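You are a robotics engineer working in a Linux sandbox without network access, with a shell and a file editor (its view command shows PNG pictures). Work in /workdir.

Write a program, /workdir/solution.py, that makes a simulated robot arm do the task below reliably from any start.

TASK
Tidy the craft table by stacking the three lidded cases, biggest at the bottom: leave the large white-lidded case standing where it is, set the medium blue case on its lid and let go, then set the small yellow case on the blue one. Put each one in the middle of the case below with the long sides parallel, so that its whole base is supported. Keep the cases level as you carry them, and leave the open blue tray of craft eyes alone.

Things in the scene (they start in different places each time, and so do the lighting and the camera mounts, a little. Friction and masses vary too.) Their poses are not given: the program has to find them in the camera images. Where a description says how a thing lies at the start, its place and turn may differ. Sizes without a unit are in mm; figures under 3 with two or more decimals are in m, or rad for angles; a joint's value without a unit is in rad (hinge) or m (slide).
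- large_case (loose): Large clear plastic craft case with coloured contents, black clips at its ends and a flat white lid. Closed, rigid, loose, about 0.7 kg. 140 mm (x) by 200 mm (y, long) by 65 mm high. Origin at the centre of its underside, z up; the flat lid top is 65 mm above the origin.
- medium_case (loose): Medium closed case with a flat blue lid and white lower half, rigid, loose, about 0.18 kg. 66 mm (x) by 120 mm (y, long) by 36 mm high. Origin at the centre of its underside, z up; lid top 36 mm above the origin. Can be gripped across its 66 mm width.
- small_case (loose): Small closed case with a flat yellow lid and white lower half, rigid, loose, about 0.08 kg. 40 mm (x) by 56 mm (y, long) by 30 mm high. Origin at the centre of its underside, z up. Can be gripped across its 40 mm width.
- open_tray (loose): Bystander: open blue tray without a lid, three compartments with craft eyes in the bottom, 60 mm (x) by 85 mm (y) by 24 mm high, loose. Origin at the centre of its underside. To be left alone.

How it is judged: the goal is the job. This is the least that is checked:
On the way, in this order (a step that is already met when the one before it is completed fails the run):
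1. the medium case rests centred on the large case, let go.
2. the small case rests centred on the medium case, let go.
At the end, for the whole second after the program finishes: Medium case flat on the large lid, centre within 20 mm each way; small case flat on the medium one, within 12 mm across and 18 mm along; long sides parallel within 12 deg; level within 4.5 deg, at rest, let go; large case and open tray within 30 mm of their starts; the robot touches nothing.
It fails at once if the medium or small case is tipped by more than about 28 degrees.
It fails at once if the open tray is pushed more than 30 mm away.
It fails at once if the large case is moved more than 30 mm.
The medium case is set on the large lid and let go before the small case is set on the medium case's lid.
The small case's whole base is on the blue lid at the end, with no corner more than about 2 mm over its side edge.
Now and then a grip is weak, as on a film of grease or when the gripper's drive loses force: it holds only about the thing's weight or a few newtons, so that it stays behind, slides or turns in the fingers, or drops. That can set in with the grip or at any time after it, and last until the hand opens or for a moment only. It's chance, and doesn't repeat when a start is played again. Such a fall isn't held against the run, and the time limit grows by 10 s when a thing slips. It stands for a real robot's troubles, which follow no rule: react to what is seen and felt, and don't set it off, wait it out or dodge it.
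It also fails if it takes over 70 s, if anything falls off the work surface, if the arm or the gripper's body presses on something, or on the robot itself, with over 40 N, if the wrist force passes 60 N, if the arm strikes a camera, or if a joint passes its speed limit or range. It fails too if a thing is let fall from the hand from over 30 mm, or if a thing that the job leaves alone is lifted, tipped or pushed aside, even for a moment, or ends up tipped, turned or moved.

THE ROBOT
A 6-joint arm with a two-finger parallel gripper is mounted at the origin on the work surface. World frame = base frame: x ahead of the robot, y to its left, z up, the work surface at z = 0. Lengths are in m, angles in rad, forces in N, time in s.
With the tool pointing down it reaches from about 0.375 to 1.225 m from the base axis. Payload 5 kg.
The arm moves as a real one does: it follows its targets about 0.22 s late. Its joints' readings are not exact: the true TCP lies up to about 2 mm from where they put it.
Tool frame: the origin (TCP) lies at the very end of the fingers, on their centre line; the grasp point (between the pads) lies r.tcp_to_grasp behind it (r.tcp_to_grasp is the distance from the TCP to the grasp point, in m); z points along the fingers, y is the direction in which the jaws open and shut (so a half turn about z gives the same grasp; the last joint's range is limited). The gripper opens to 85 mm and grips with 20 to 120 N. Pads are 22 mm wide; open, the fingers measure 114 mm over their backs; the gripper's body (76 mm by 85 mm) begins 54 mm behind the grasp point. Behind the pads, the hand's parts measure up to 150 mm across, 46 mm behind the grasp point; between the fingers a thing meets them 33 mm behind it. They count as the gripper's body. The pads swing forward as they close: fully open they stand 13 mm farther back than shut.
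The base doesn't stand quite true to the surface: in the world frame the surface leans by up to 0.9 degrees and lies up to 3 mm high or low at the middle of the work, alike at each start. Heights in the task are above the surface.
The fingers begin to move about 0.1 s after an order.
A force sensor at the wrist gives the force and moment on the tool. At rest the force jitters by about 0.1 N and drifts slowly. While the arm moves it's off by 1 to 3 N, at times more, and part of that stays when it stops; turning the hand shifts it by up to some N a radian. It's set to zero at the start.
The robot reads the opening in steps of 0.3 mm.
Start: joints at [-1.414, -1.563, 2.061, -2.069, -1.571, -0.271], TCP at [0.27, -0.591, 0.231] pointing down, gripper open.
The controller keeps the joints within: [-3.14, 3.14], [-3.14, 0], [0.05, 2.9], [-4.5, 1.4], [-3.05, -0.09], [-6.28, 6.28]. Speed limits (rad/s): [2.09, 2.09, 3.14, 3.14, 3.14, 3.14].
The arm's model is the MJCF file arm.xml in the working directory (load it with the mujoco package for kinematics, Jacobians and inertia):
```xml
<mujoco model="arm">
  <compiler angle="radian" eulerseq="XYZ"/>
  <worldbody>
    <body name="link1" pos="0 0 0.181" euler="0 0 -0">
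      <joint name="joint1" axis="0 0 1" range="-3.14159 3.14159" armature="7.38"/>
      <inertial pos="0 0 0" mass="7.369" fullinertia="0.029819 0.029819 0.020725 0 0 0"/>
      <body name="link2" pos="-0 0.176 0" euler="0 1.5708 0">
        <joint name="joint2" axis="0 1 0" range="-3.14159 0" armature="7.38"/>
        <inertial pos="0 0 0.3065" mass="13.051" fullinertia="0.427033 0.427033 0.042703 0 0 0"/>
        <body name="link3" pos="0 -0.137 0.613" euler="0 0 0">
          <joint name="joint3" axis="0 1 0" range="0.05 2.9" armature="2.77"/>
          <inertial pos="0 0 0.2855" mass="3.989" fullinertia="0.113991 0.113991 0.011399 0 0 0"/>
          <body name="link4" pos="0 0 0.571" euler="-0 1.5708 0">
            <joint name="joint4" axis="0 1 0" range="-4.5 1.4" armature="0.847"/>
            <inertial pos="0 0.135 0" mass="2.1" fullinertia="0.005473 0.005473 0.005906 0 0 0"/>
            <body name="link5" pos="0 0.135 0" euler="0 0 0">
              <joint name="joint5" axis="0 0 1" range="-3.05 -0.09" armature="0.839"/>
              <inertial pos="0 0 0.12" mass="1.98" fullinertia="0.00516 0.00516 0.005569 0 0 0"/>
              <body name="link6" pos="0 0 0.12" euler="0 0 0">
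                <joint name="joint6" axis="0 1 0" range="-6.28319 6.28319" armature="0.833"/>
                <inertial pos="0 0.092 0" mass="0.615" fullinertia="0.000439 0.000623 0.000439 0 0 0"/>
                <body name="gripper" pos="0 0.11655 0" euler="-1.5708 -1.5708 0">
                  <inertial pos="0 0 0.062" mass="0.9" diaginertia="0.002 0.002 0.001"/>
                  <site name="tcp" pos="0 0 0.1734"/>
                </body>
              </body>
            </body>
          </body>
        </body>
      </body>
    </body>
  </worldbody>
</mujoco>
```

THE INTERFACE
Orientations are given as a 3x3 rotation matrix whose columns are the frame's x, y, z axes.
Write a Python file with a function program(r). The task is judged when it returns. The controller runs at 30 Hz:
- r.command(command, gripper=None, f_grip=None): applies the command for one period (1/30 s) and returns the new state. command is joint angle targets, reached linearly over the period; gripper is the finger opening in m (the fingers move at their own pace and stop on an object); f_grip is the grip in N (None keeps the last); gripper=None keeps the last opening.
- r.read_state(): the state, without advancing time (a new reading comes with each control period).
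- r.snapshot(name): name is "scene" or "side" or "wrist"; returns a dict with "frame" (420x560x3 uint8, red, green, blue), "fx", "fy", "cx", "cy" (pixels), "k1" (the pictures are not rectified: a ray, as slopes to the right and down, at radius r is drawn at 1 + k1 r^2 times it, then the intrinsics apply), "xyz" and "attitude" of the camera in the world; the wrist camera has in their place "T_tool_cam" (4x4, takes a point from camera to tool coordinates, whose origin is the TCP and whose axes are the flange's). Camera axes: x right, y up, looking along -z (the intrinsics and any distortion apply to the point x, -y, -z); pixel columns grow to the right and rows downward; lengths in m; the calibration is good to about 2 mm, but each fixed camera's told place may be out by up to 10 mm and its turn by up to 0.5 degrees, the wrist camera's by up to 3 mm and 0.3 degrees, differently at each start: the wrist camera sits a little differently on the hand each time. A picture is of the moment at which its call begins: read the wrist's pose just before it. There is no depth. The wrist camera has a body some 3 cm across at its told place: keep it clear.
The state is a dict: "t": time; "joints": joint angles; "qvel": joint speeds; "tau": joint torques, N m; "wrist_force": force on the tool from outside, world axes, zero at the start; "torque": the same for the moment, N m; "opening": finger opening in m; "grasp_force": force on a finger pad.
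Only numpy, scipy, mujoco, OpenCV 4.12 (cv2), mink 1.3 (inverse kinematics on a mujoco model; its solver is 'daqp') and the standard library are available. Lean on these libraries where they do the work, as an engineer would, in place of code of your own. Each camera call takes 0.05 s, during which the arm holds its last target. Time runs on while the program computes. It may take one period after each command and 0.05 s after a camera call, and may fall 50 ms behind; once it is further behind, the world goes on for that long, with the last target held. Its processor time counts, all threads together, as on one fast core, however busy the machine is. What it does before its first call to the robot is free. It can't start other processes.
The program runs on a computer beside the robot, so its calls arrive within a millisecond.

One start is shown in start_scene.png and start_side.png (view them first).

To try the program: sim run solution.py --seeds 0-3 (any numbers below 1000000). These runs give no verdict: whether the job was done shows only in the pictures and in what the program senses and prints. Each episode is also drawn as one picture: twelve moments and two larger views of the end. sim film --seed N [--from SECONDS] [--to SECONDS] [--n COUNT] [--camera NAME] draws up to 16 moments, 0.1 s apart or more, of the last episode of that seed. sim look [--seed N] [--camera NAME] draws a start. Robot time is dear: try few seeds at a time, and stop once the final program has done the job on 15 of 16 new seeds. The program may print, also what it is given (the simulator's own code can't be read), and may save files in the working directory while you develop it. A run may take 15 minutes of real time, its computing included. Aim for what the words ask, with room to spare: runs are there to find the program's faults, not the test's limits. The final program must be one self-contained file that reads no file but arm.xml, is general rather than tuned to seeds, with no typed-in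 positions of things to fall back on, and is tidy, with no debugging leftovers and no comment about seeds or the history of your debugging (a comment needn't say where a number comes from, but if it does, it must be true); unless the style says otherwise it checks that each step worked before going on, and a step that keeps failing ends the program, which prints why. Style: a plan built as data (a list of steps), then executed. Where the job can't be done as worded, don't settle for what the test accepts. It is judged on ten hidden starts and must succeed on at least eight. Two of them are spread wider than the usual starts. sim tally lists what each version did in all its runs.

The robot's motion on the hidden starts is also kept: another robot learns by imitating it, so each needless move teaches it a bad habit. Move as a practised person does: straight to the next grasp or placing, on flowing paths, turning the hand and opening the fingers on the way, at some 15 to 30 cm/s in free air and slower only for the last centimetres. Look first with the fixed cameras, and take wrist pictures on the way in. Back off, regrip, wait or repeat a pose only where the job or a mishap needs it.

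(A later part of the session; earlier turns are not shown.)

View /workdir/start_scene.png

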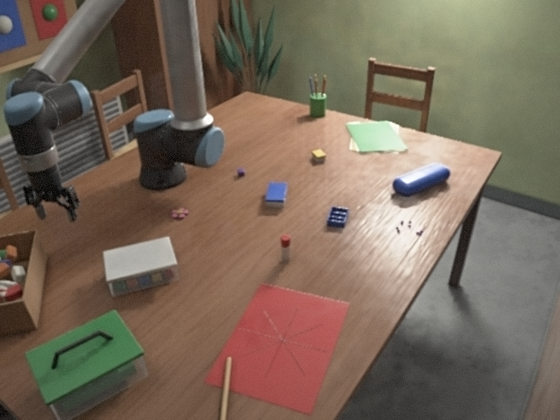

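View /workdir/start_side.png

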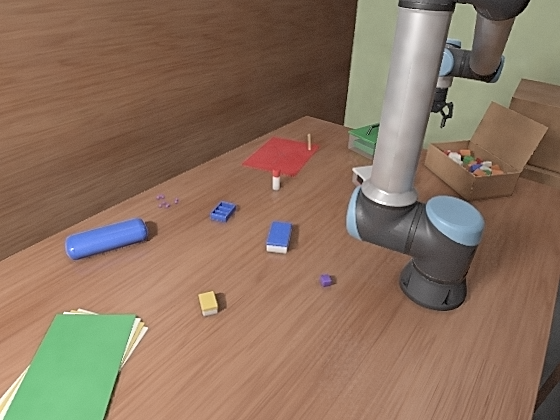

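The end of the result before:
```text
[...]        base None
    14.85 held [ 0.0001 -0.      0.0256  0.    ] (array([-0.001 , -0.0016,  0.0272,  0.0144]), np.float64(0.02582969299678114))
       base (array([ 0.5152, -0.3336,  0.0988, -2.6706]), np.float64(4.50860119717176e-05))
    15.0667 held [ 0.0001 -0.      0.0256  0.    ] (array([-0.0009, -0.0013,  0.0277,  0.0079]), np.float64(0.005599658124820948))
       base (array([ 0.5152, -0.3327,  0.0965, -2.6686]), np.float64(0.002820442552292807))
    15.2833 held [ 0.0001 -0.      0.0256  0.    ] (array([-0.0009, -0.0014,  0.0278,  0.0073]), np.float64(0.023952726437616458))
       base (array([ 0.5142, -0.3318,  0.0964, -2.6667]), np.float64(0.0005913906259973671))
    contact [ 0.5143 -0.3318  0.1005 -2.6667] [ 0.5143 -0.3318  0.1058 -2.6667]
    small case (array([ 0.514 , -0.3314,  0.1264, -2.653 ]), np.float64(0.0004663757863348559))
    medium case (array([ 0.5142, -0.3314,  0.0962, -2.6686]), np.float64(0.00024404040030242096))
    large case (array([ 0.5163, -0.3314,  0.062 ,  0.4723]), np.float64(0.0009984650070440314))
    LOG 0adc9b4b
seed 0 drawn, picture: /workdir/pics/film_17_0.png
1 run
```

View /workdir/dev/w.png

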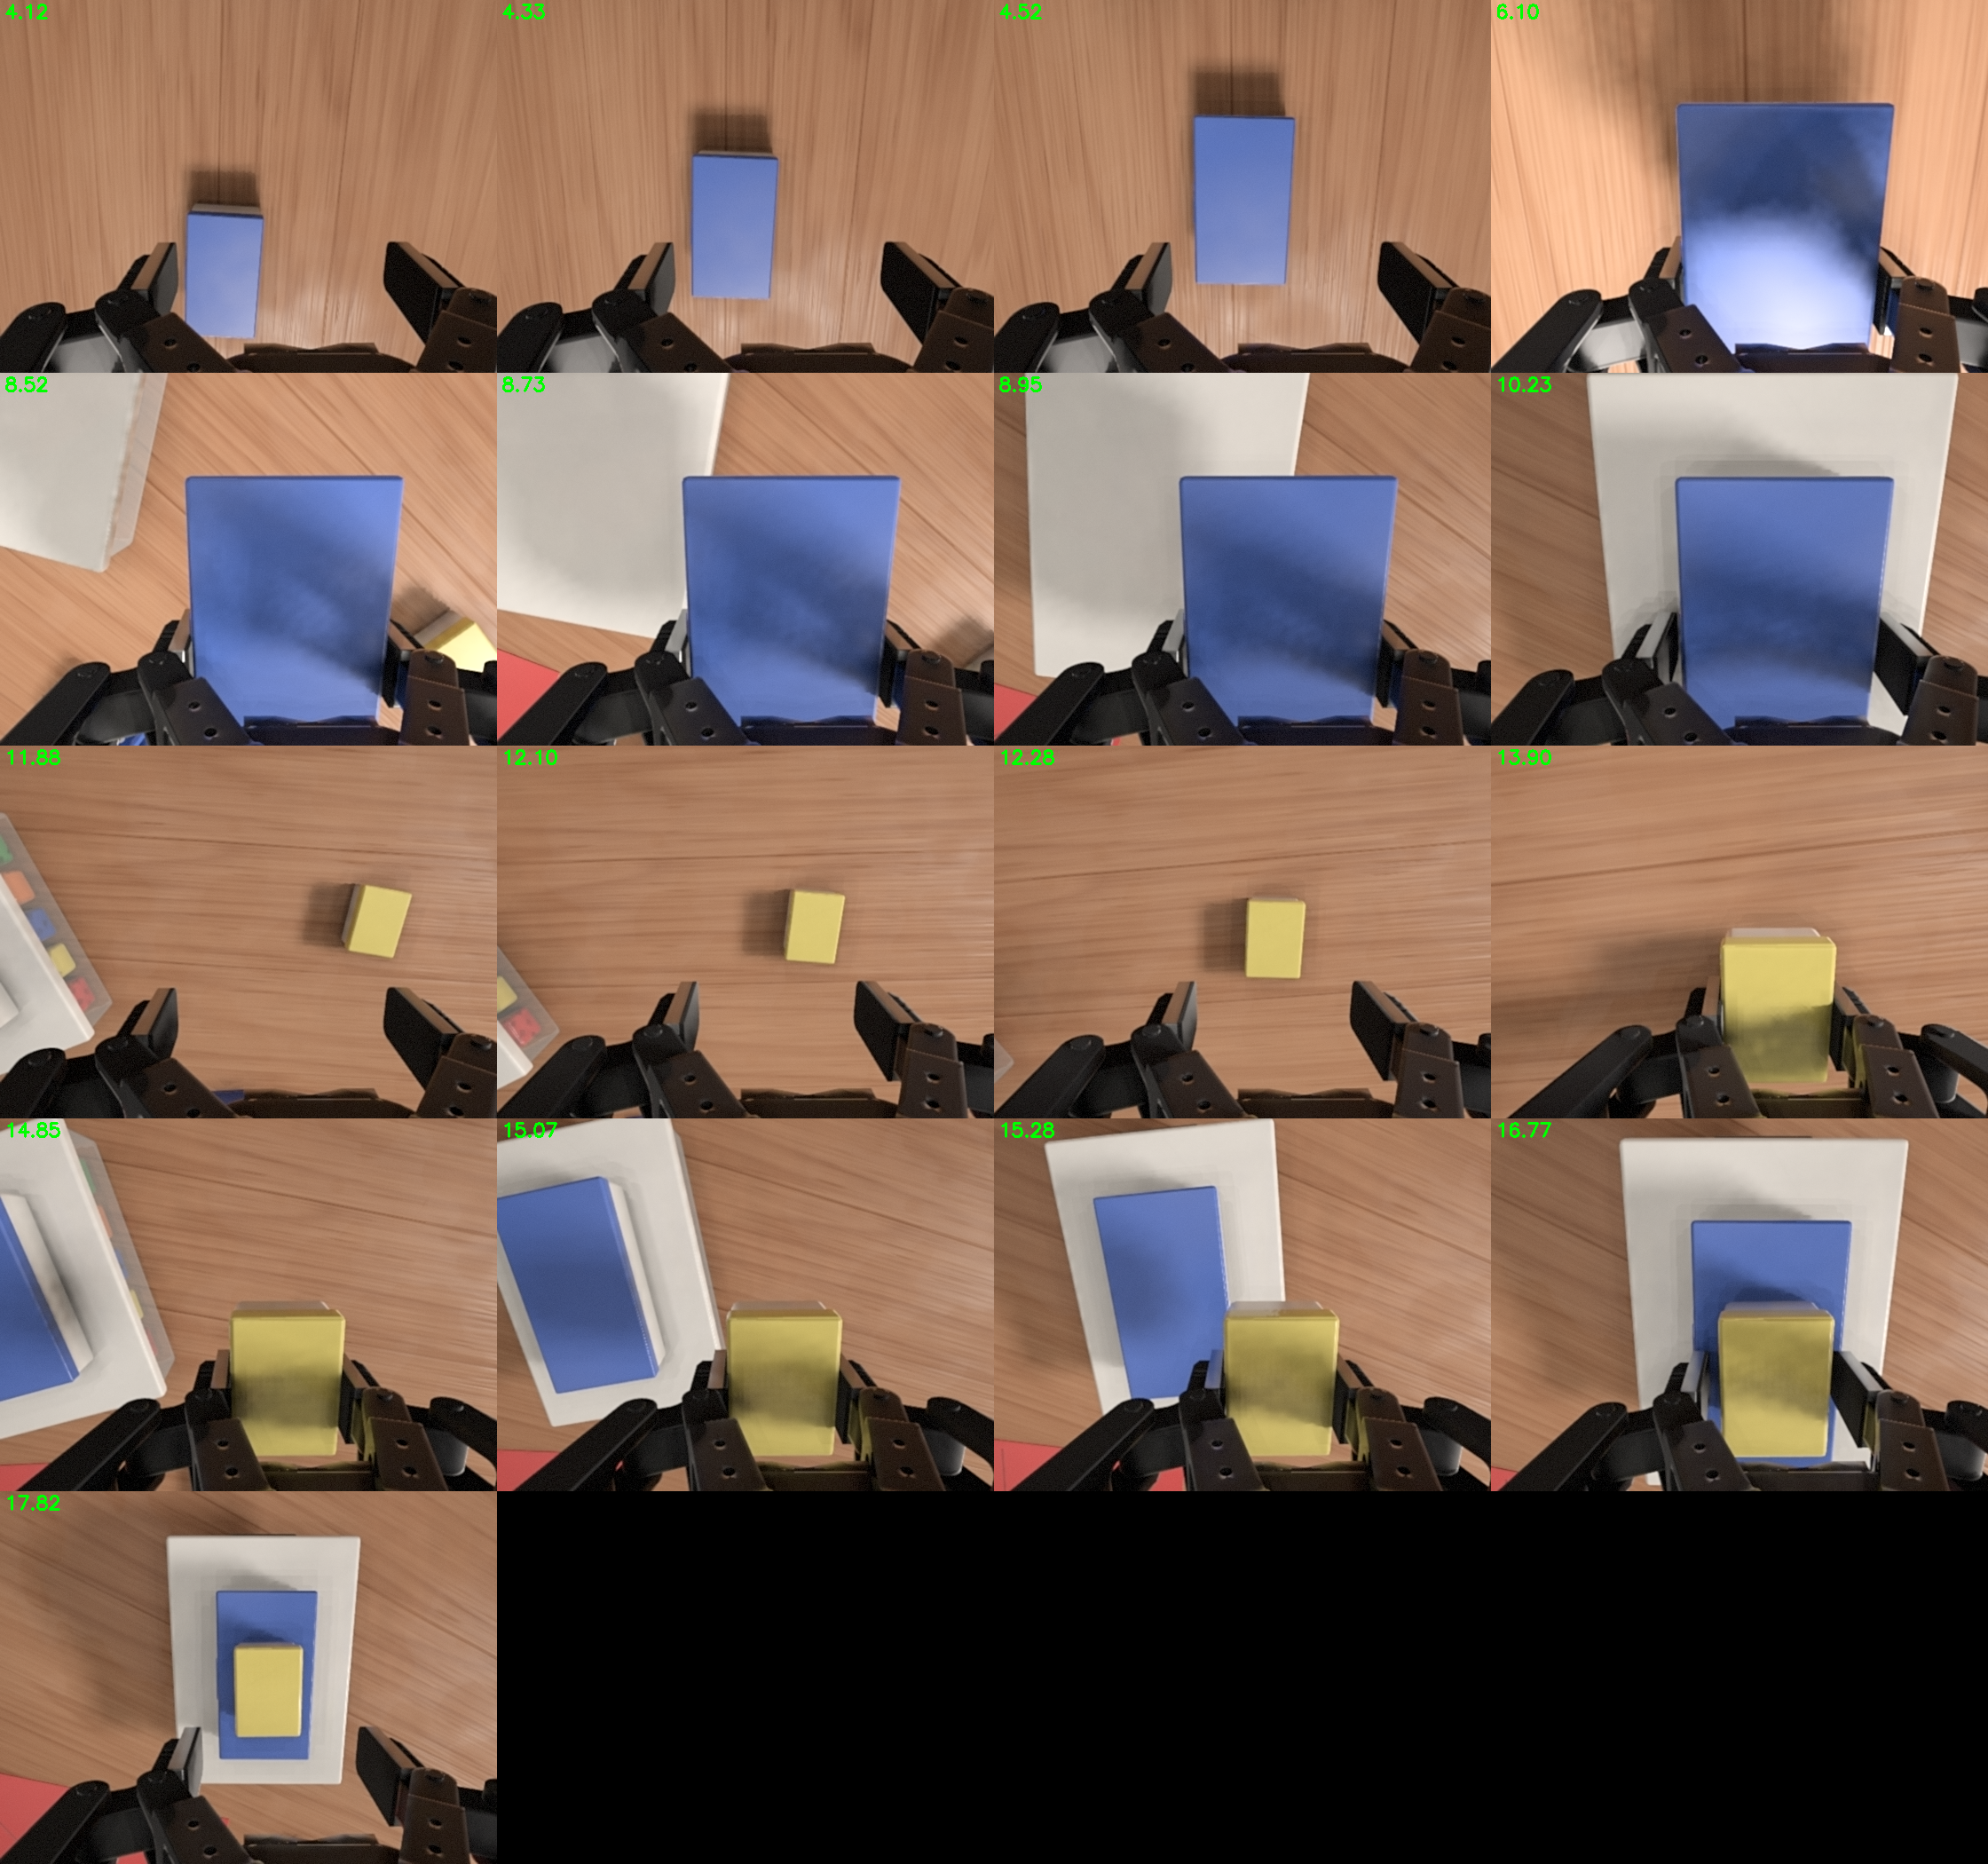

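```bash
cd /workdir; python3 dev/show.py 0 3.9 6.6; echo; python3 dev/show.py 0 6.6 8.6 4; python3 dev/show.py 0 8.6 10.8;echo; python3 dev/show.py 0 12.7 17 2
```

View /workdir/pics/film_17_0.png

```text
3.92 [485.3 349.2 178.8] [476.9 290.5 185.2] v279 g85 o85.0 f0.0 [ 3.0 -0.7 -1.3] [ 0.0 -0.9 -0.1]
3.95 [486.8 358.2 176.9] [478.4 299.7 184.5] v280 g85 o85.0 f0.0 [ 2.6 -0.4 -0.5] [-0.1 -0.8 -0.1]
3.98 [488.4 367.1 174.7] [480.0 308.8 183.7] v279 g85 o85.0 f0.0 [ 1.7 -0.7  1.1] [-0.1 -0.8 -0.0]
4.02 [489.9 375.9 172.0] [481.6 317.9 182.7] v279 g85 o85.0 f0.0 [2.2 0.4 0.7] [-0.0 -0.8  0.1]
4.05 [491.3 384.6 169.0] [483.1 327.0 181.5] v279 g85 o85.0 f0.0 [ 3.0 -1.0  0.4] [ 0.1 -0.7  0.0]
4.08 [492.8 393.1 165.5] [484.7 336.1 180.1] v279 g85 o85.0 f0.0 [ 3.3 -2.4  0.5] [-0.2 -1.0  0.0]
4.12 [495.2 407.4 158.1] [486.2 345.1 178.3] v278 g85 o85.0 f0.0 [ 3.5 -2.3  0.4] [-0.1 -0.9 -0.0]
4.20 [497.7 420.5 149.1] [490.1 367.7 172.4] v272 g85 o85.0 f0.0 [ 4.1 -0.8  0.9] [ 1.8 -1.3 -0.1]
4.23 [499.3 426.9 143.3] [491.5 376.0 169.6] v265 g85 o85.0 f0.0 [ 2.7 -2.5  1.1] [-0.5 -0.7 -0.2]
4.27 [501.0 432.4 137.1] [492.9 384.2 166.4] v269 g85 o85.0 f0.0 [ 3.1 -2.0  1.0] [ 0.0 -0.8  0.0]
4.30 [502.8 437.1 130.4] [494.3 392.2 162.6] v268 g85 o85.0 f0.0 [ 3.3 -1.2  0.8] [ 0.4 -0.8 -0.1]
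4.33 [506.0 443.0 117.7] [495.8 399.9 158.4] v265 g85 o85.0 f0.0 [ 2.2 -0.6  0.5] [ 0.5 -0.7  0.0]
4.42 [509.0 446.2 103.9] [499.9 417.1 145.2] v250 g85 o85.0 f0.0 [ 2.1  0.7 -0.3] [ 1.5 -1.4  0.1]
4.45 [510.5 447.0  95.5] [501.3 422.7 139.5] v239 g85 o85.0 f0.0 [ 3.4  0.2 -0.4] [ 0.7 -0.6 -0.1]
4.48 [511.9 447.0  86.9] [502.9 427.6 133.5] v239 g85 o85.0 f0.0 [2.8 0.5 0.1] [ 1.2 -0.9  0.0]
4.52 [513.9 445.9  71.4] [504.5 431.8 126.9] v241 g85 o85.0 f0.0 [ 3.2 -0.2 -0.0] [ 1.0 -0.8 -0.1]
4.60 [515.1 444.1  57.3] [508.5 439.0 107.8] v246 g85 o85.0 f0.0 [ 4.2  0.1 -0.9] [ 0.8 -1.5  0.0]
4.63 [515.5 443.4  50.1] [509.7 440.7 100.1] v235 g85 o85.0 f0.0 [ 3.8 -0.2 -0.3] [ 0.8 -0.8 -0.1]
4.67 [515.6 443.1  43.7] [511.0 441.9  92.4] v239 g85 o85.0 f0.0 [ 3.4 -1.7 -0.7] [ 0.7 -1.2 -0.0]
4.70 [515.6 442.9  38.1] [512.1 442.6  84.6] v237 g85 o85.0 f0.0 [ 3.0 -2.0  0.3] [ 0.4 -1.4  0.0]
4.73 [515.6 442.7  33.2] [513.0 443.0  76.8] v231 g85 o85.0 f0.0 [ 4.1 -1.7  0.3] [ 0.1 -1.4 -0.0]
4.77 [515.6 442.6  29.0] [513.7 443.1  69.3] v221 g85 o85.0 f0.0 [ 2.3 -2.6 -0.3] [-0.1 -1.4 -0.1]
4.80 [515.6 442.5  25.4] [514.2 443.2  62.2] v206 g85 o85.0 f0.0 [ 2.8 -1.6 -1.4] [-0.1 -1.2 -0.0]
4.83 [515.6 442.5  22.2] [514.6 443.1  55.6] v191 g85 o85.0 f0.0 [ 3.5 -1.4 -1.4] [-0.2 -1.2  0.0]
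4.87 [515.6 442.5  19.5] [514.9 443.1  49.5] v176 g85 o85.0 f0.0 [ 3.6 -1.9 -0.7] [-0.3 -1.0 -0.1]
4.90 [515.6 442.5  17.1] [515.1 443.0  44.0] v158 g85 o85.0 f0.0 [ 3.7 -1.9 -0.5] [-0.2 -1.1  0.0]
4.93 [515.6 442.5  15.1] [515.3 442.9  39.0] v143 g85 o85.0 f0.0 [ 4.0 -0.3 -0.6] [-0.2 -1.1 -0.0]
4.97 [515.6 442.5  13.4] [515.4 442.8  34.5] v127 g85 o85.0 f0.0 [ 3.4 -1.4 -0.4] [-0.3 -0.9 -0.1]
5.00 [515.6 442.5  11.9] [515.4 442.7  30.5] v113 g85 o85.0 f0.0 [ 3.7 -1.8 -0.7] [-0.2 -0.9 -0.1]
5.03 [515.6 442.5  10.6] [515.5 442.7  27.0] v102 g85 o85.0 f0.0 [ 3.7 -1.6 -0.8] [-0.4 -1.3 -0.0]
5.07 [515.6 442.5   9.5] [515.5 442.6  23.8] v89 g85 o85.0 f0.0 [ 3.5 -1.9 -1.5] [-0.2 -1.1 -0.1]
5.10 [515.6 442.5   8.5] [515.6 442.6  21.0] v78 g85 o85.0 f0.0 [ 2.3 -1.2 -1.3] [-0.3 -0.9 -0.0]
5.13 [515.6 442.5   7.7] [515.6 442.5  18.6] v69 g85 o85.0 f0.0 [ 2.3 -1.7 -1.4] [-0.3 -1.0 -0.0]
5.17 [515.6 442.5   7.0] [515.6 442.5  16.5] v60 g85 o85.0 f0.0 [ 2.5 -2.6 -0.9] [-0.5 -0.9 -0.1]
5.20 [515.6 442.5   6.6] [515.6 442.5  14.6] v52 g85 o85.0 f0.0 [ 3.0 -2.1 -0.8] [-0.4 -1.0  0.1]
5.23 [515.6 442.5   6.3] [515.6 442.5  13.0] v45 g85 o85.0 f0.0 [ 3.4 -1.8 -0.2] [-0.4 -1.0 -0.0]
5.27 [515.6 442.5   6.0] [515.6 442.5  11.6] v38 g85 o85.0 f0.0 [ 3.6 -2.1 -0.3] [-0.4 -1.0 -0.2]
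5.30 [515.6 442.5   5.9] [515.6 442.5  10.5] v33 g85 o85.0 f0.0 [ 3.7 -1.4 -0.7] [-0.2 -1.1  0.0]
5.33 [515.6 442.5   5.9] [515.6 442.5   9.5] v27 g85 o85.0 f0.0 [ 3.2 -1.2 -0.8] [-0.2 -0.9  0.0]
5.37 [515.6 442.5   5.9] [515.6 442.5   8.7] v22 g85 o85.0 f0.0 [ 3.2 -1.1 -0.3] [-0.1 -1.0 -0.1]
5.40 [515.6 442.5   5.9] [515.6 442.5   8.1] v17 g0 o85.0 f0.0 [ 3.0 -0.9 -0.8] [-0.1 -1.1 -0.1]
5.43 [515.6 442.5   5.9] [515.6 442.5   7.6] v13 g0 o85.0 f0.0 [ 3.2 -1.4 -0.4] [-0.4 -1.0  0.0]
5.47 [515.6 442.5   5.9] [515.6 442.5   7.2] v11 g0 o85.0 f0.0 [ 3.0 -1.4 -0.1] [-0.3 -0.9  0.0]
5.50 [515.6 442.5   5.9] [515.6 442.5   6.9] v8 g0 o81.7 f0.0 [ 3.0 -1.5 -0.5] [-0.2 -1.1 -0.1]
5.53 [515.6 442.5   5.9] [515.6 442.5   6.6] v6 g0 o77.3 f0.0 [ 3.3 -1.6 -0.3] [-0.3 -1.1 -0.1]
5.57 [515.6 442.5   5.9] [515.6 442.5   6.5] v5 g0 o72.8 f0.0 [ 3.1 -1.6 -0.1] [-0.4 -1.1 -0.1]
5.60 [515.6 442.5   5.9] [515.6 442.5   6.3] v8 g0 o68.1 f0.8 [ 2.6 -1.4  0.4] [-0.3 -2.3 -0.2]
5.63 [515.6 442.5   5.9] [515.8 442.5   6.4] v6 g0 o65.7 f33.8 [ 4.2 -0.5  0.9] [ 0.8 -3.3 -0.0]
5.67 [515.6 442.5   6.6] [515.9 442.6   6.4] v1 g0 o65.7 f34.5 [ 2.3 -2.6  6.5] [-4.1  4.2  0.2]
5.70 [515.6 442.5   7.5] [515.9 442.6   6.4] v1 g0 o65.7 f34.9 [ 1.5 -2.5  7.3] [-3.8  6.3  0.0]
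5.73 [515.6 442.5   9.5] [515.9 442.6   6.5] v2 g0 o65.7 f34.2 [ 4.0 -1.0  2.0] [ 0.8 -1.4  0.1]
5.77 [515.6 442.5  12.2] [515.8 442.5   6.5] v8 g0 o65.7 f33.8 [ 3.4 -1.4 -2.8] [-0.1 -1.0 -0.1]
5.80 [515.6 442.5  15.7] [515.6 442.4   6.8] v15 g0 o65.7 f33.8 [ 3.2 -1.3 -3.1] [-0.1 -0.8  0.0]
5.83 [515.6 442.5  19.9] [515.4 442.4   7.5] v27 g0 o65.7 f33.8 [ 3.3 -1.4 -3.4] [-0.0 -0.8 -0.0]
5.87 [515.6 442.5  25.0] [515.4 442.3   8.6] v43 g0 o65.7 f33.8 [ 3.5 -1.6 -3.0] [-0.0 -1.0 -0.0]
5.90 [515.6 442.5  30.8] [515.3 442.3  10.3] v59 g0 o65.7 f33.8 [ 3.2 -2.2 -2.7] [-0.2 -1.0 -0.1]
5.93 [515.6 442.5  37.4] [515.3 442.3  12.6] v78 g0 o65.7 f33.8 [ 4.0 -1.1 -2.9] [ 0.0 -0.9 -0.1]
5.97 [515.6 442.5  44.8] [515.3 442.3  15.5] v97 g0 o65.7 f33.8 [ 4.0 -1.5 -2.3] [-0.2 -1.0 -0.1]
6.00 [515.6 442.0  52.9] [515.3 442.3  19.1] v118 g0 o65.7 f33.8 [ 4.1 -0.5 -2.9] [-0.0 -0.9  0.0]
6.03 [515.6 440.5  60.7] [515.4 442.3  23.4] v138 g0 o65.7 f33.8 [ 3.4 -1.1 -3.3] [ 0.1 -1.0 -0.0]
6.07 [515.6 437.8  67.7] [515.4 442.3  28.3] v159 g0 o65.7 f33.8 [ 3.2 -0.2 -2.9] [ 0.4 -1.0  0.0]
6.10 [515.5 430.5  78.9] [515.5 442.0  33.9] v175 g0 o65.7 f33.8 [ 3.6  0.0 -2.7] [ 0.8 -1.0 -0.0]
6.18 [515.4 419.4  88.7] [515.8 439.4  49.7] v197 g0 o65.7 f33.8 [ 2.9 -1.4 -0.5] [ 0.1 -1.1 -0.2]
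6.22 [515.3 411.7  93.5] [516.0 437.6  55.9] v194 g0 o65.7 f33.8 [ 3.1 -1.6 -1.8] [ 2.2 -1.2 -0.0]
6.25 [515.2 403.6  97.5] [516.0 434.9  62.0] v206 g0 o65.7 f33.8 [ 2.3 -0.1 -2.0] [ 2.3 -1.1 -0.0]
6.28 [515.1 395.2 100.9] [516.0 431.2  68.0] v217 g0 o65.7 f33.8 [ 1.8 -0.2 -1.7] [ 2.2 -0.9 -0.0]
6.32 [515.0 386.6 103.7] [516.0 426.7  73.8] v226 g0 o65.7 f33.8 [ 2.1 -1.0 -0.8] [ 1.9 -1.1 -0.1]
6.35 [514.9 377.9 106.0] [516.1 421.3  79.2] v233 g0 o65.7 f33.8 [ 2.9 -0.7 -0.8] [ 1.5 -1.1  0.0]
6.38 [514.8 369.1 108.0] [516.0 415.2  84.2] v239 g0 o65.7 f33.8 [ 3.2 -1.1 -1.5] [ 1.2 -1.0 -0.0]
6.42 [514.7 360.2 109.6] [516.1 408.6  88.7] v244 g0 o65.7 f33.8 [ 1.8 -0.2 -2.3] [ 1.0 -1.0 -0.1]
6.45 [514.6 351.3 110.9] [516.1 401.5  92.8] v248 g0 o65.7 f33.8 [ 3.4 -0.3 -1.9] [ 0.8 -1.1 -0.1]
6.48 [514.4 342.3 112.0] [516.0 393.9  96.4] v252 g0 o65.7 f33.8 [ 2.5 -1.8 -1.6] [ 0.5 -1.2  0.1]
6.52 [514.3 333.4 112.9] [516.0 386.1  99.5] v256 g0 o65.7 f33.8 [ 2.1 -2.4 -2.5] [ 0.5 -1.3 -0.0]
6.55 [514.2 324.4 113.5] [515.9 378.0 102.2] v258 g0 o65.7 f33.8 [ 2.1 -2.6 -2.1] [ 0.2 -1.1 -0.0]
6.58 [514.1 315.4 114.0] [515.8 369.6 104.6] v261 g0 o65.7 f33.8 [ 2.7 -2.3 -2.0] [ 0.1 -1.2  0.0]

6.62 [514.0 306.4 114.3] [515.8 361.2 106.6] v262 g0 o65.7 f33.8 [ 3.5 -1.1 -1.8] [ 0.2 -1.1 -0.1]
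6.75 [513.6 270.4 114.6] [515.4 326.2 111.7] v266 g0 o65.7 f33.8 [ 4.2 -2.4 -1.7] [-0.2 -1.2 -0.1]
6.88 [513.1 234.3 114.6] [515.0 290.5 113.8] v268 g0 o65.7 f33.8 [ 5.6 -2.4 -0.2] [-0.4 -1.7  0.0]
7.02 [512.7 198.3 114.6] [514.5 254.6 114.4] v269 g0 o65.7 f33.8 [ 4.5 -2.9 -1.7] [-0.7 -1.7 -0.1]
7.15 [512.3 162.3 114.6] [514.1 218.7 114.6] v270 g0 o65.7 f33.8 [ 5.7 -2.1 -0.5] [-1.0 -1.6  0.0]
7.28 [511.9 126.3 114.6] [513.6 182.7 114.6] v270 g0 o65.7 f33.8 [ 5.4 -3.6 -2.8] [-0.9 -1.8 -0.1]
7.42 [511.4  90.2 114.6] [513.2 146.8 114.6] v269 g0 o65.7 f33.8 [ 4.1 -3.3 -1.7] [-1.1 -1.7  0.1]
7.55 [511.0  54.2 114.6] [512.8 110.8 114.6] v270 g0 o65.7 f33.8 [ 6.7 -3.4 -2.5] [-1.0 -2.0  0.2]
7.68 [510.6  18.2 114.6] [512.4  74.9 114.5] v269 g0 o65.7 f33.8 [ 4.3 -4.4 -2.0] [-1.2 -1.9  0.1]
7.82 [510.1 -17.8 114.6] [511.9  39.0 114.5] v269 g0 o65.7 f33.8 [ 6.4 -3.9 -2.6] [-1.5 -2.0  0.2]
7.95 [509.7 -53.9 114.6] [511.5   3.1 114.5] v269 g0 o65.7 f33.8 [ 5.4 -4.6 -1.5] [-1.5 -2.0  0.2]
8.08 [509.3 -89.9 114.6] [511.1 -32.9 114.5] v269 g0 o65.7 f33.8 [ 6.3 -4.6 -1.8] [-1.5 -2.2  0.2]
8.22 [ 508.8 -125.9  114.6] [510.7 -68.8 114.5] v270 g0 o65.7 f33.8 [ 5.4 -5.0 -1.9] [-1.6 -2.2  0.3]
8.35 [ 508.4 -162.0  114.6] [ 510.2 -104.7  114.4] v269 g0 o65.7 f33.8 [ 5.3 -7.8 -1.5] [-2.0 -2.2  0.2]
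8.48 [ 508.0 -198.0  114.1] [ 509.8 -140.7  114.5] v270 g0 o65.7 f33.8 [ 6.0 -7.2 -1.1] [-2.1 -2.4  0.3]
8.60 [ 507.6 -229.5  112.6] [ 509.4 -172.8  114.3] v267 g0 o65.7 f33.8 [ 7.2 -9.6 -3.1] [-4.7 -2.5  0.2]
8.63 [ 507.5 -238.4  111.8] [ 509.3 -181.5  114.1] v258 g0 o65.7 f33.8 [ 7.0 -8.6 -3.2] [-1.6 -2.4  0.4]
8.67 [ 507.4 -247.4  111.0] [ 509.2 -190.2  113.9] v264 g0 o65.7 f33.8 [ 6.6 -8.0 -3.4] [-1.6 -2.1  0.2]
8.70 [ 507.3 -256.4  109.9] [ 509.1 -199.0  113.6] v267 g0 o65.7 f33.8 [ 6.4 -8.3 -1.5] [-2.0 -2.4  0.3]
8.73 [ 507.1 -271.9  107.4] [ 509.0 -208.0  113.2] v270 g0 o65.7 f33.8 [ 8.0 -6.9 -1.2] [-2.1 -2.4  0.3]
8.82 [ 507.1 -286.4  104.3] [ 508.7 -231.1  111.5] v268 g0 o65.7 f33.8 [ 6.6 -8.6 -3.6] [-4.5 -2.4  0.2]
8.85 [ 507.5 -294.2  102.2] [ 508.6 -239.7  110.7] v256 g0 o65.7 f33.8 [ 5.4 -7.0 -2.9] [-2.2 -2.4  0.4]
8.88 [ 508.1 -301.6   99.9] [ 508.5 -248.3  109.7] v259 g0 o65.7 f33.8 [ 6.2 -7.8 -2.6] [-2.4 -2.2  0.4]
8.92 [ 509.0 -308.4   97.5] [ 508.5 -256.8  108.5] v258 g0 o65.7 f33.8 [ 5.8 -8.1 -0.9] [-2.8 -2.2  0.5]
8.95 [ 510.7 -318.3   92.9] [ 508.5 -265.2  107.1] v253 g0 o65.7 f33.8 [ 4.2 -9.8 -2.7] [-3.3 -2.0  0.2]
9.03 [ 512.3 -325.6   88.0] [ 509.3 -285.4  102.6] v230 g0 o65.7 f33.8 [  6.6 -11.1  -0.2] [-5.1 -2.4  0.5]
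9.07 [ 513.2 -328.4   84.8] [ 509.7 -292.4  100.6] v210 g0 o65.7 f33.8 [  5.5 -10.1  -1.3] [-3.9 -2.0  0.4]
9.10 [ 513.8 -330.3   81.5] [ 510.1 -298.9   98.5] v199 g0 o65.7 f33.8 [ 5.7 -9.8 -2.1] [-4.0 -2.1  0.5]
9.13 [ 514.2 -331.3   78.4] [ 510.7 -304.8   96.1] v184 g0 o65.7 f33.8 [  6.9 -10.1  -1.1] [-4.3 -2.2  0.6]
9.17 [ 514.4 -331.6   75.6] [ 511.3 -310.0   93.6] v167 g0 o65.7 f33.8 [  7.0 -10.1  -2.2] [-4.5 -2.4  0.4]
9.20 [ 514.4 -331.7   73.3] [ 511.9 -314.5   90.9] v150 g0 o65.7 f33.8 [  6.9 -11.0  -2.5] [-4.8 -2.4  0.5]
9.23 [ 514.5 -331.8   71.4] [ 512.4 -318.3   88.1] v132 g0 o65.7 f33.8 [ 6.3 -9.8 -2.7] [-4.6 -2.5  0.4]
9.27 [ 514.5 -331.8   70.1] [ 512.8 -321.3   85.3] v116 g0 o65.7 f33.8 [ 7.3 -9.9 -2.0] [-4.4 -2.5  0.4]
9.30 [ 514.5 -331.8   69.0] [ 513.2 -323.7   82.6] v101 g0 o65.7 f33.8 [  6.6 -10.2  -3.0] [-4.2 -2.6  0.4]
9.33 [ 514.5 -331.8   68.1] [ 513.4 -325.6   80.1] v88 g0 o65.7 f33.8 [ 7.2 -9.7 -3.0] [-3.9 -2.5  0.5]
9.37 [ 514.5 -331.8   67.3] [ 513.6 -327.0   77.8] v75 g0 o65.7 f33.8 [ 6.9 -9.4 -2.8] [-3.5 -2.5  0.4]
9.40 [ 514.5 -331.8   66.6] [ 513.8 -328.2   75.8] v65 g0 o65.7 f33.8 [ 5.8 -9.7 -2.0] [-3.5 -2.3  0.5]
9.43 [ 514.5 -331.8   66.1] [ 513.9 -329.0   74.0] v56 g0 o65.7 f33.8 [ 6.3 -9.2 -2.1] [-3.4 -2.2  0.4]
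9.47 [ 514.5 -331.8   65.7] [ 514.0 -329.7   72.4] v47 g0 o65.7 f33.8 [ 6.7 -9.9 -2.4] [-3.4 -2.3  0.5]
9.50 [ 514.5 -331.8   65.4] [ 514.1 -330.2   71.0] v41 g0 o65.7 f33.8 [ 6.4 -9.3 -2.7] [-3.2 -2.5  0.6]
9.53 [ 514.5 -331.8   65.0] [ 514.1 -330.5   69.9] v34 g0 o65.7 f33.8 [ 7.0 -9.4 -2.9] [-3.3 -2.6  0.4]
9.57 [ 514.5 -331.8   64.7] [ 514.2 -330.8   68.9] v29 g0 o65.7 f33.8 [ 6.6 -9.5 -2.3] [-3.2 -2.5  0.4]
9.60 [ 514.5 -331.8   64.4] [ 514.2 -331.0   68.0] v25 g0 o65.7 f33.8 [ 6.9 -9.7 -1.7] [-3.1 -2.3  0.5]
9.63 [ 514.5 -331.8   64.0] [ 514.3 -331.2   67.3] v21 g0 o65.7 f33.8 [ 6.9 -9.4 -2.2] [-3.0 -2.3  0.5]
9.67 [ 514.5 -331.8   63.7] [ 514.3 -331.3   66.6] v19 g0 o65.7 f33.8 [ 6.3 -9.9 -1.9] [-3.2 -2.3  0.4]
9.70 [ 514.5 -331.8   63.4] [ 514.3 -331.4   66.0] v16 g0 o65.7 f33.8 [ 6.5 -9.5 -2.2] [-3.2 -2.4  0.3]
9.73 [ 514.5 -331.8   63.0] [ 514.3 -331.5   65.5] v15 g0 o65.7 f33.8 [ 6.5 -9.5 -2.4] [-3.1 -2.4  0.6]
9.77 [ 514.5 -331.8   62.7] [ 514.3 -331.5   65.1] v14 g0 o65.7 f33.8 [ 6.2 -9.3 -2.1] [-3.1 -2.3  0.5]
9.80 [ 514.5 -331.8   62.4] [ 514.3 -331.6   64.6] v13 g0 o65.7 f33.8 [ 6.5 -9.4 -2.1] [-3.2 -2.3  0.5]
9.83 [ 514.5 -331.8   62.0] [ 514.3 -331.6   64.2] v12 g0 o65.7 f33.8 [ 6.6 -9.4 -1.9] [-3.1 -2.5  0.5]
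9.87 [ 514.5 -331.8   61.7] [ 514.3 -331.6   63.8] v12 g0 o65.7 f33.8 [ 6.4 -9.4 -2.2] [-2.9 -2.2  0.5]
9.90 [ 514.5 -331.8   61.4] [ 514.4 -331.7   63.4] v11 g0 o65.7 f33.8 [ 6.3 -9.2 -2.0] [-3.0 -2.3  0.4]
9.93 [ 514.5 -331.8   61.0] [ 514.4 -331.7   63.1] v11 g0 o65.7 f33.8 [ 6.2 -9.3 -1.9] [-3.2 -2.3  0.5]
9.97 [ 514.5 -331.8   60.7] [ 514.4 -331.7   62.7] v10 g0 o65.7 f33.8 [ 6.0 -9.5 -2.2] [-3.1 -2.4  0.4]
10.00 [ 514.5 -331.8   60.4] [ 514.4 -331.7   62.4] v11 g0 o65.7 f33.8 [ 6.4 -9.4 -2.1] [-3.1 -2.3  0.5]
10.03 [ 514.5 -331.8   60.0] [ 514.4 -331.7   62.0] v8 g0 o65.7 f34.3 [ 6.5 -8.1  1.7] [-0.4  0.4 -0.1]
10.07 [ 514.5 -331.8   62.0] [ 514.4 -331.8   61.8] v7 g85 o65.7 f34.8 [ 5.9 -7.6  6.5] [ 1.7  5.0 -0.7]
10.10 [ 514.5 -331.8   62.0] [ 514.5 -331.9   61.7] v4 g85 o65.7 f34.9 [ 6.0 -7.7  6.9] [ 1.8  4.8 -0.7]
10.13 [ 514.5 -331.8   62.0] [ 514.6 -331.9   61.6] v1 g85 o65.7 f34.9 [ 5.7 -7.6  7.2] [ 1.9  6.5 -0.5]
10.17 [ 514.5 -331.8   62.0] [ 514.5 -331.9   61.6] v3 g85 o69.3 f0.0 [ 6.2 -8.9  0.2] [-2.9 -2.0  0.4]
10.20 [ 514.5 -331.8   62.0] [ 514.5 -331.9   61.6] v1 g85 o73.7 f0.0 [ 6.4 -9.2  0.0] [-3.1 -2.2  0.5]
10.23 [ 514.5 -331.8   62.0] [ 514.5 -331.8   61.6] v2 g85 o78.1 f0.0 [ 6.4 -9.2  0.1] [-3.1 -2.3  0.3]
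10.32 [ 514.5 -331.8   62.7] [ 514.5 -331.8   61.8] v2 g85 o85.0 f0.0 [ 6.5 -9.5  0.1] [-3.1 -2.1  0.5]
10.35 [ 514.5 -331.8   63.6] [ 514.5 -331.8   61.9] v3 g85 o85.0 f0.0 [ 6.6 -9.5  0.0] [-3.1 -2.3  0.5]
10.38 [ 514.5 -331.8   65.6] [ 514.5 -331.8   62.0] v5 g85 o85.0 f0.0 [ 6.4 -9.3 -0.1] [-3.1 -2.2  0.4]
10.42 [ 514.5 -331.8   68.3] [ 514.4 -331.8   62.2] v10 g85 o85.0 f0.0 [ 6.5 -9.1  0.0] [-3.2 -2.3  0.5]
10.45 [ 514.5 -331.8   71.8] [ 514.4 -331.8   62.7] v19 g85 o85.0 f0.0 [ 6.5 -8.8 -0.7] [-3.1 -2.3  0.6]
10.48 [ 514.5 -331.8   76.1] [ 514.4 -331.8   63.5] v30 g85 o85.0 f0.0 [ 6.9 -9.0 -0.5] [-3.0 -2.2  0.3]
10.52 [ 514.5 -331.8   81.1] [ 514.4 -331.7   64.7] v44 g85 o85.0 f0.0 [ 6.5 -9.2 -0.8] [-2.9 -2.1  0.5]
10.55 [ 514.5 -331.8   86.9] [ 514.4 -331.7   66.5] v60 g85 o85.0 f0.0 [ 6.7 -9.2 -0.5] [-3.0 -2.1  0.4]
10.58 [ 514.5 -331.8   93.6] [ 514.3 -331.7   68.8] v78 g85 o85.0 f0.0 [ 6.5 -9.3 -0.6] [-3.0 -2.3  0.5]
10.62 [ 514.5 -331.8  100.9] [ 514.3 -331.7   71.7] v97 g85 o85.0 f0.0 [ 6.9 -9.8 -1.1] [-3.0 -2.2  0.5]
10.65 [ 514.4 -331.4  109.0] [ 514.4 -331.7   75.3] v118 g85 o85.0 f0.0 [ 7.1 -9.9 -0.5] [-3.1 -2.4  0.4]
10.68 [ 514.1 -329.8  116.7] [ 514.4 -331.8   79.6] v139 g85 o85.0 f0.0 [ 7.3 -9.5  0.1] [-3.0 -2.5  0.5]
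10.72 [ 513.7 -327.2  123.8] [ 514.5 -331.7   84.5] v158 g85 o85.0 f0.0 [  6.6 -10.0   0.6] [-3.2 -2.2  0.5]
10.75 [ 513.0 -323.5  130.3] [ 514.5 -331.5   90.1] v175 g85 o85.0 f0.0 [  6.3 -10.8   0.0] [-3.7 -2.3  0.4]
10.78 [ 512.2 -318.7  136.3] [ 514.5 -331.0   96.1] v186 g85 o85.0 f0.0 [  5.4 -10.8  -0.4] [-3.9 -2.4  0.4]

12.70 [470.9   4.8  12.5] [470.9   4.8  36.2] v142 g66 o66.0 f0.0 [  4.4 -14.4  -0.7] [-4.4 -1.8  0.9]
12.77 [470.9   4.8   9.2] [471.0   4.8  27.8] v113 g66 o66.0 f0.0 [  4.3 -13.2  -0.5] [-4.3 -1.7  1.0]
12.83 [470.9   4.8   6.8] [471.0   4.8  21.1] v89 g66 o66.0 f0.0 [  4.1 -13.5  -0.0] [-4.5 -1.6  1.0]
12.90 [470.9   4.8   5.1] [471.0   4.8  15.9] v68 g66 o66.0 f0.0 [  4.4 -13.5  -0.8] [-4.5 -1.6  0.8]
12.97 [470.9   4.8   4.0] [470.9   4.8  12.0] v51 g66 o66.0 f0.0 [  5.0 -13.9   0.4] [-4.5 -1.5  0.9]
13.03 [470.9   4.8   3.3] [470.9   4.8   9.0] v38 g66 o66.0 f0.0 [  4.8 -13.7  -0.1] [-4.4 -1.7  0.9]
13.10 [470.9   4.8   3.3] [470.9   4.8   6.9] v28 g66 o66.0 f0.0 [  4.9 -12.9  -0.5] [-4.3 -1.7  1.0]
13.17 [470.9   4.8   3.3] [470.9   4.9   5.4] v17 g0 o66.0 f0.0 [  4.4 -13.3   0.1] [-4.4 -1.5  0.9]
13.23 [470.9   4.8   3.3] [470.9   4.9   4.5] v10 g0 o66.0 f0.0 [  4.6 -13.4  -0.3] [-4.6 -1.5  0.9]
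13.30 [470.9   4.8   3.3] [470.9   4.9   4.0] v6 g0 o57.7 f0.0 [  4.6 -13.9  -0.6] [-4.6 -1.6  0.9]
13.37 [470.9   4.8   3.3] [470.9   4.8   3.7] v3 g0 o48.0 f0.0 [  4.3 -13.6  -0.1] [-4.6 -1.6  1.0]
13.43 [470.9   4.8   3.3] [471.0   4.8   3.6] v19 g0 o39.7 f28.9 [  2.7 -13.7  14.1] [-2.6  3.0  1.1]
13.50 [470.9   4.8   4.9] [471.3   4.7   3.7] v1 g0 o39.7 f30.0 [  2.2 -13.1   9.5] [-1.6  4.1  1.1]
13.57 [470.9   4.8   9.5] [471.1   4.8   3.9] v9 g0 o39.7 f30.2 [  3.8 -13.4  -1.4] [-4.5 -1.3  0.9]
13.63 [470.9   4.8  17.3] [470.8   4.9   4.9] v28 g0 o39.7 f30.2 [  4.1 -13.8  -2.0] [-4.6 -1.5  0.9]
13.70 [470.9   4.8  28.2] [470.7   4.9   7.8] v60 g0 o39.7 f30.2 [  4.6 -13.7  -2.0] [-4.5 -1.6  1.0]
13.77 [470.9   4.8  42.2] [470.7   4.9  13.0] v97 g0 o39.7 f30.2 [  4.3 -13.5  -1.2] [-4.3 -1.6  1.0]
13.83 [471.0   4.0  59.3] [470.9   4.8  20.9] v138 g0 o39.7 f30.2 [  3.5 -14.2  -1.9] [-4.4 -1.5  1.0]
13.90 [471.8  -1.7  84.1] [471.1   4.6  31.5] v181 g0 o39.7 f30.2 [  3.5 -13.8  -1.7] [-4.0 -1.4  0.8]
14.02 [473.3 -13.5 106.4] [472.1   1.8  56.2] v221 g0 o39.7 f30.2 [  3.7 -12.6  -1.1] [-3.2 -1.8  0.8]
14.08 [474.9 -25.7 119.8] [472.8  -2.0  71.3] v245 g0 o39.7 f30.2 [  4.2 -11.8   0.8] [-3.1 -1.4  1.0]
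14.15 [476.7 -40.1 130.3] [473.9  -8.5  86.6] v253 g0 o39.7 f30.2 [  4.3 -10.7  -0.7] [-3.1 -1.5  0.8]
14.22 [478.8 -55.9 138.3] [475.2 -17.4 100.9] v254 g0 o39.7 f30.2 [  5.3 -12.6  -0.6] [-3.0 -1.5  0.8]
14.28 [480.9 -72.6 144.1] [476.7 -28.7 113.6] v254 g0 o39.7 f30.2 [  5.3 -12.5  -0.1] [-3.3 -1.6  0.9]
14.35 [483.1 -89.7 148.2] [478.4 -41.7 124.1] v253 g0 o39.7 f30.2 [  5.4 -12.0  -0.4] [-3.4 -1.8  0.8]
14.42 [ 485.4 -107.0  150.8] [480.3 -56.3 132.7] v255 g0 o39.7 f30.2 [  5.5 -12.5  -0.6] [-3.5 -1.7  0.8]
14.48 [ 487.6 -124.5  152.3] [482.2 -71.8 139.2] v255 g0 o39.7 f30.2 [  4.8 -11.7   0.4] [-3.7 -1.7  0.8]
14.55 [ 489.9 -142.0  152.9] [484.3 -88.1 144.1] v257 g0 o39.7 f30.2 [  6.0 -12.1  -0.8] [-3.9 -1.8  0.7]
14.62 [ 492.2 -159.5  152.9] [ 486.4 -104.8  147.5] v259 g0 o39.7 f30.2 [  5.1 -12.6  -0.6] [-3.8 -1.9  0.8]
14.68 [ 494.4 -177.1  152.9] [ 488.6 -121.8  149.8] v261 g0 o39.7 f30.2 [  5.2 -11.8  -0.3] [-3.7 -1.7  0.6]
14.75 [ 496.7 -194.6  152.8] [ 490.8 -139.1  151.2] v262 g0 o39.7 f30.2 [  5.6 -12.1  -0.6] [-3.8 -2.0  0.7]
14.82 [ 499.0 -212.1  152.5] [ 493.0 -156.4  152.0] v264 g0 o39.7 f30.2 [  5.1 -10.8   0.1] [-3.8 -1.9  0.7]
14.93 [ 502.9 -242.8  151.0] [ 497.0 -187.6  152.5] v262 g0 o39.7 f30.2 [  6.1 -12.6  -1.2] [-5.4 -2.6  0.8]
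15.00 [ 505.2 -260.3  149.5] [ 499.1 -204.4  152.3] v259 g0 o39.7 f30.2 [  5.3 -11.2  -1.6] [-2.9 -2.1  0.6]
15.07 [ 508.3 -284.1  146.2] [ 501.3 -221.8  151.7] v265 g0 o39.7 f30.2 [ 5.7 -9.9  0.3] [-3.3 -2.2  0.7]
15.18 [ 511.1 -305.4  140.9] [ 505.3 -252.7  149.5] v252 g0 o39.7 f30.2 [ 6.5 -8.8 -0.5] [-3.2 -2.4  0.6]
15.25 [ 512.8 -317.2  135.8] [ 507.4 -269.3  147.4] v251 g0 o39.7 f30.2 [ 6.7 -9.6 -1.0] [-3.7 -2.4  0.6]
15.37 [ 514.7 -329.5  125.5] [ 510.8 -295.9  141.2] v208 g0 o39.7 f30.2 [  7.1 -11.9  -1.3] [-5.3 -2.5  0.6]
15.43 [ 514.9 -331.8  119.7] [ 512.3 -307.6  136.8] v173 g0 o39.7 f30.2 [  7.1 -10.7  -0.9] [-4.7 -2.5  0.5]
15.50 [ 514.6 -332.0  115.2] [ 513.3 -316.6  131.7] v138 g0 o39.7 f30.2 [  6.9 -10.8  -0.1] [-4.6 -2.5  0.4]
15.57 [ 514.3 -331.8  111.8] [ 513.9 -322.8  126.4] v107 g0 o39.7 f30.2 [  7.2 -10.6  -0.9] [-4.4 -2.6  0.5]
15.63 [ 514.3 -331.8  109.4] [ 514.2 -326.6  121.5] v82 g0 o39.7 f30.2 [ 7.3 -9.9 -1.1] [-3.8 -2.6  0.4]
15.70 [ 514.3 -331.8  107.6] [ 514.2 -328.8  117.3] v64 g0 o39.7 f30.2 [ 6.8 -9.2 -0.8] [-3.4 -2.4  0.6]
15.77 [ 514.3 -331.8  106.4] [ 514.2 -330.1  113.8] v48 g0 o39.7 f30.2 [ 6.8 -9.3 -1.2] [-3.3 -2.2  0.3]
15.83 [ 514.3 -331.8  105.8] [ 514.3 -330.8  111.1] v37 g0 o39.7 f30.2 [ 6.5 -9.0 -1.0] [-3.3 -2.0  0.5]
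15.90 [ 514.3 -331.8  105.1] [ 514.3 -331.2  109.0] v27 g0 o39.7 f30.2 [ 6.5 -8.9 -1.2] [-3.0 -2.2  0.4]
15.97 [ 514.3 -331.8  104.5] [ 514.3 -331.4  107.6] v19 g0 o39.7 f30.2 [ 6.6 -8.6 -1.2] [-3.0 -2.2  0.5]
16.03 [ 514.3 -331.8  103.8] [ 514.3 -331.6  106.4] v16 g0 o39.7 f30.2 [ 6.8 -9.0 -0.7] [-2.9 -2.2  0.5]
16.10 [ 514.3 -331.8  103.1] [ 514.3 -331.7  105.5] v13 g0 o39.7 f30.2 [ 6.8 -8.9 -0.8] [-2.9 -2.3  0.6]
16.17 [ 514.3 -331.8  102.5] [ 514.3 -331.7  104.7] v12 g0 o39.7 f30.2 [ 6.4 -9.1 -0.9] [-2.9 -2.2  0.5]
16.23 [ 514.3 -331.8  101.8] [ 514.3 -331.7  103.9] v11 g0 o39.7 f30.2 [ 6.5 -9.0 -0.9] [-2.9 -2.3  0.5]
16.30 [ 514.3 -331.8  101.1] [ 514.3 -331.8  103.2] v10 g0 o39.7 f30.2 [ 6.5 -9.3 -0.9] [-3.0 -2.2  0.5]
16.37 [ 514.3 -331.8  100.5] [ 514.3 -331.8  102.5] v10 g0 o39.7 f30.2 [ 6.2 -9.5 -0.6] [-3.1 -2.1  0.4]
16.43 [ 514.3 -331.8   99.8] [ 514.3 -331.8  101.9] v10 g0 o39.7 f30.2 [ 6.0 -9.6 -0.7] [-3.1 -2.2  0.5]
16.50 [ 514.3 -331.8   99.1] [ 514.3 -331.8  101.2] v10 g0 o39.7 f30.2 [ 6.7 -8.9 -0.9] [-2.9 -2.2  0.4]
16.57 [ 514.3 -331.8   98.5] [ 514.3 -331.8  100.5] v8 g0 o39.7 f31.3 [ 5.1 -8.2  6.3] [0.0 0.8 0.7]
16.63 [ 514.3 -331.8  100.5] [ 514.6 -332.1  100.4] v5 g66 o39.7 f32.1 [ 5.1 -7.5 12.3] [4.1 0.9 0.8]
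16.70 [ 514.3 -331.8  100.5] [ 514.6 -332.1  100.3] v11 g66 o43.2 f0.0 [ 6.0 -8.6 -0.4] [-2.8 -2.0  0.4]
16.77 [ 514.3 -331.8  100.5] [ 514.4 -331.9  100.1] v1 g66 o52.7 f0.0 [ 6.2 -8.9 -0.4] [-2.8 -2.0  0.4]
16.88 [ 514.3 -331.8  102.1] [ 514.3 -331.8  100.4] v2 g66 o66.0 f0.0 [ 6.7 -9.0 -0.2] [-3.0 -2.2  0.6]
16.95 [ 514.3 -331.8  106.8] [ 514.3 -331.8  100.7] v10 g66 o66.0 f0.0 [ 6.6 -9.3 -0.7] [-3.0 -2.3  0.6]
```

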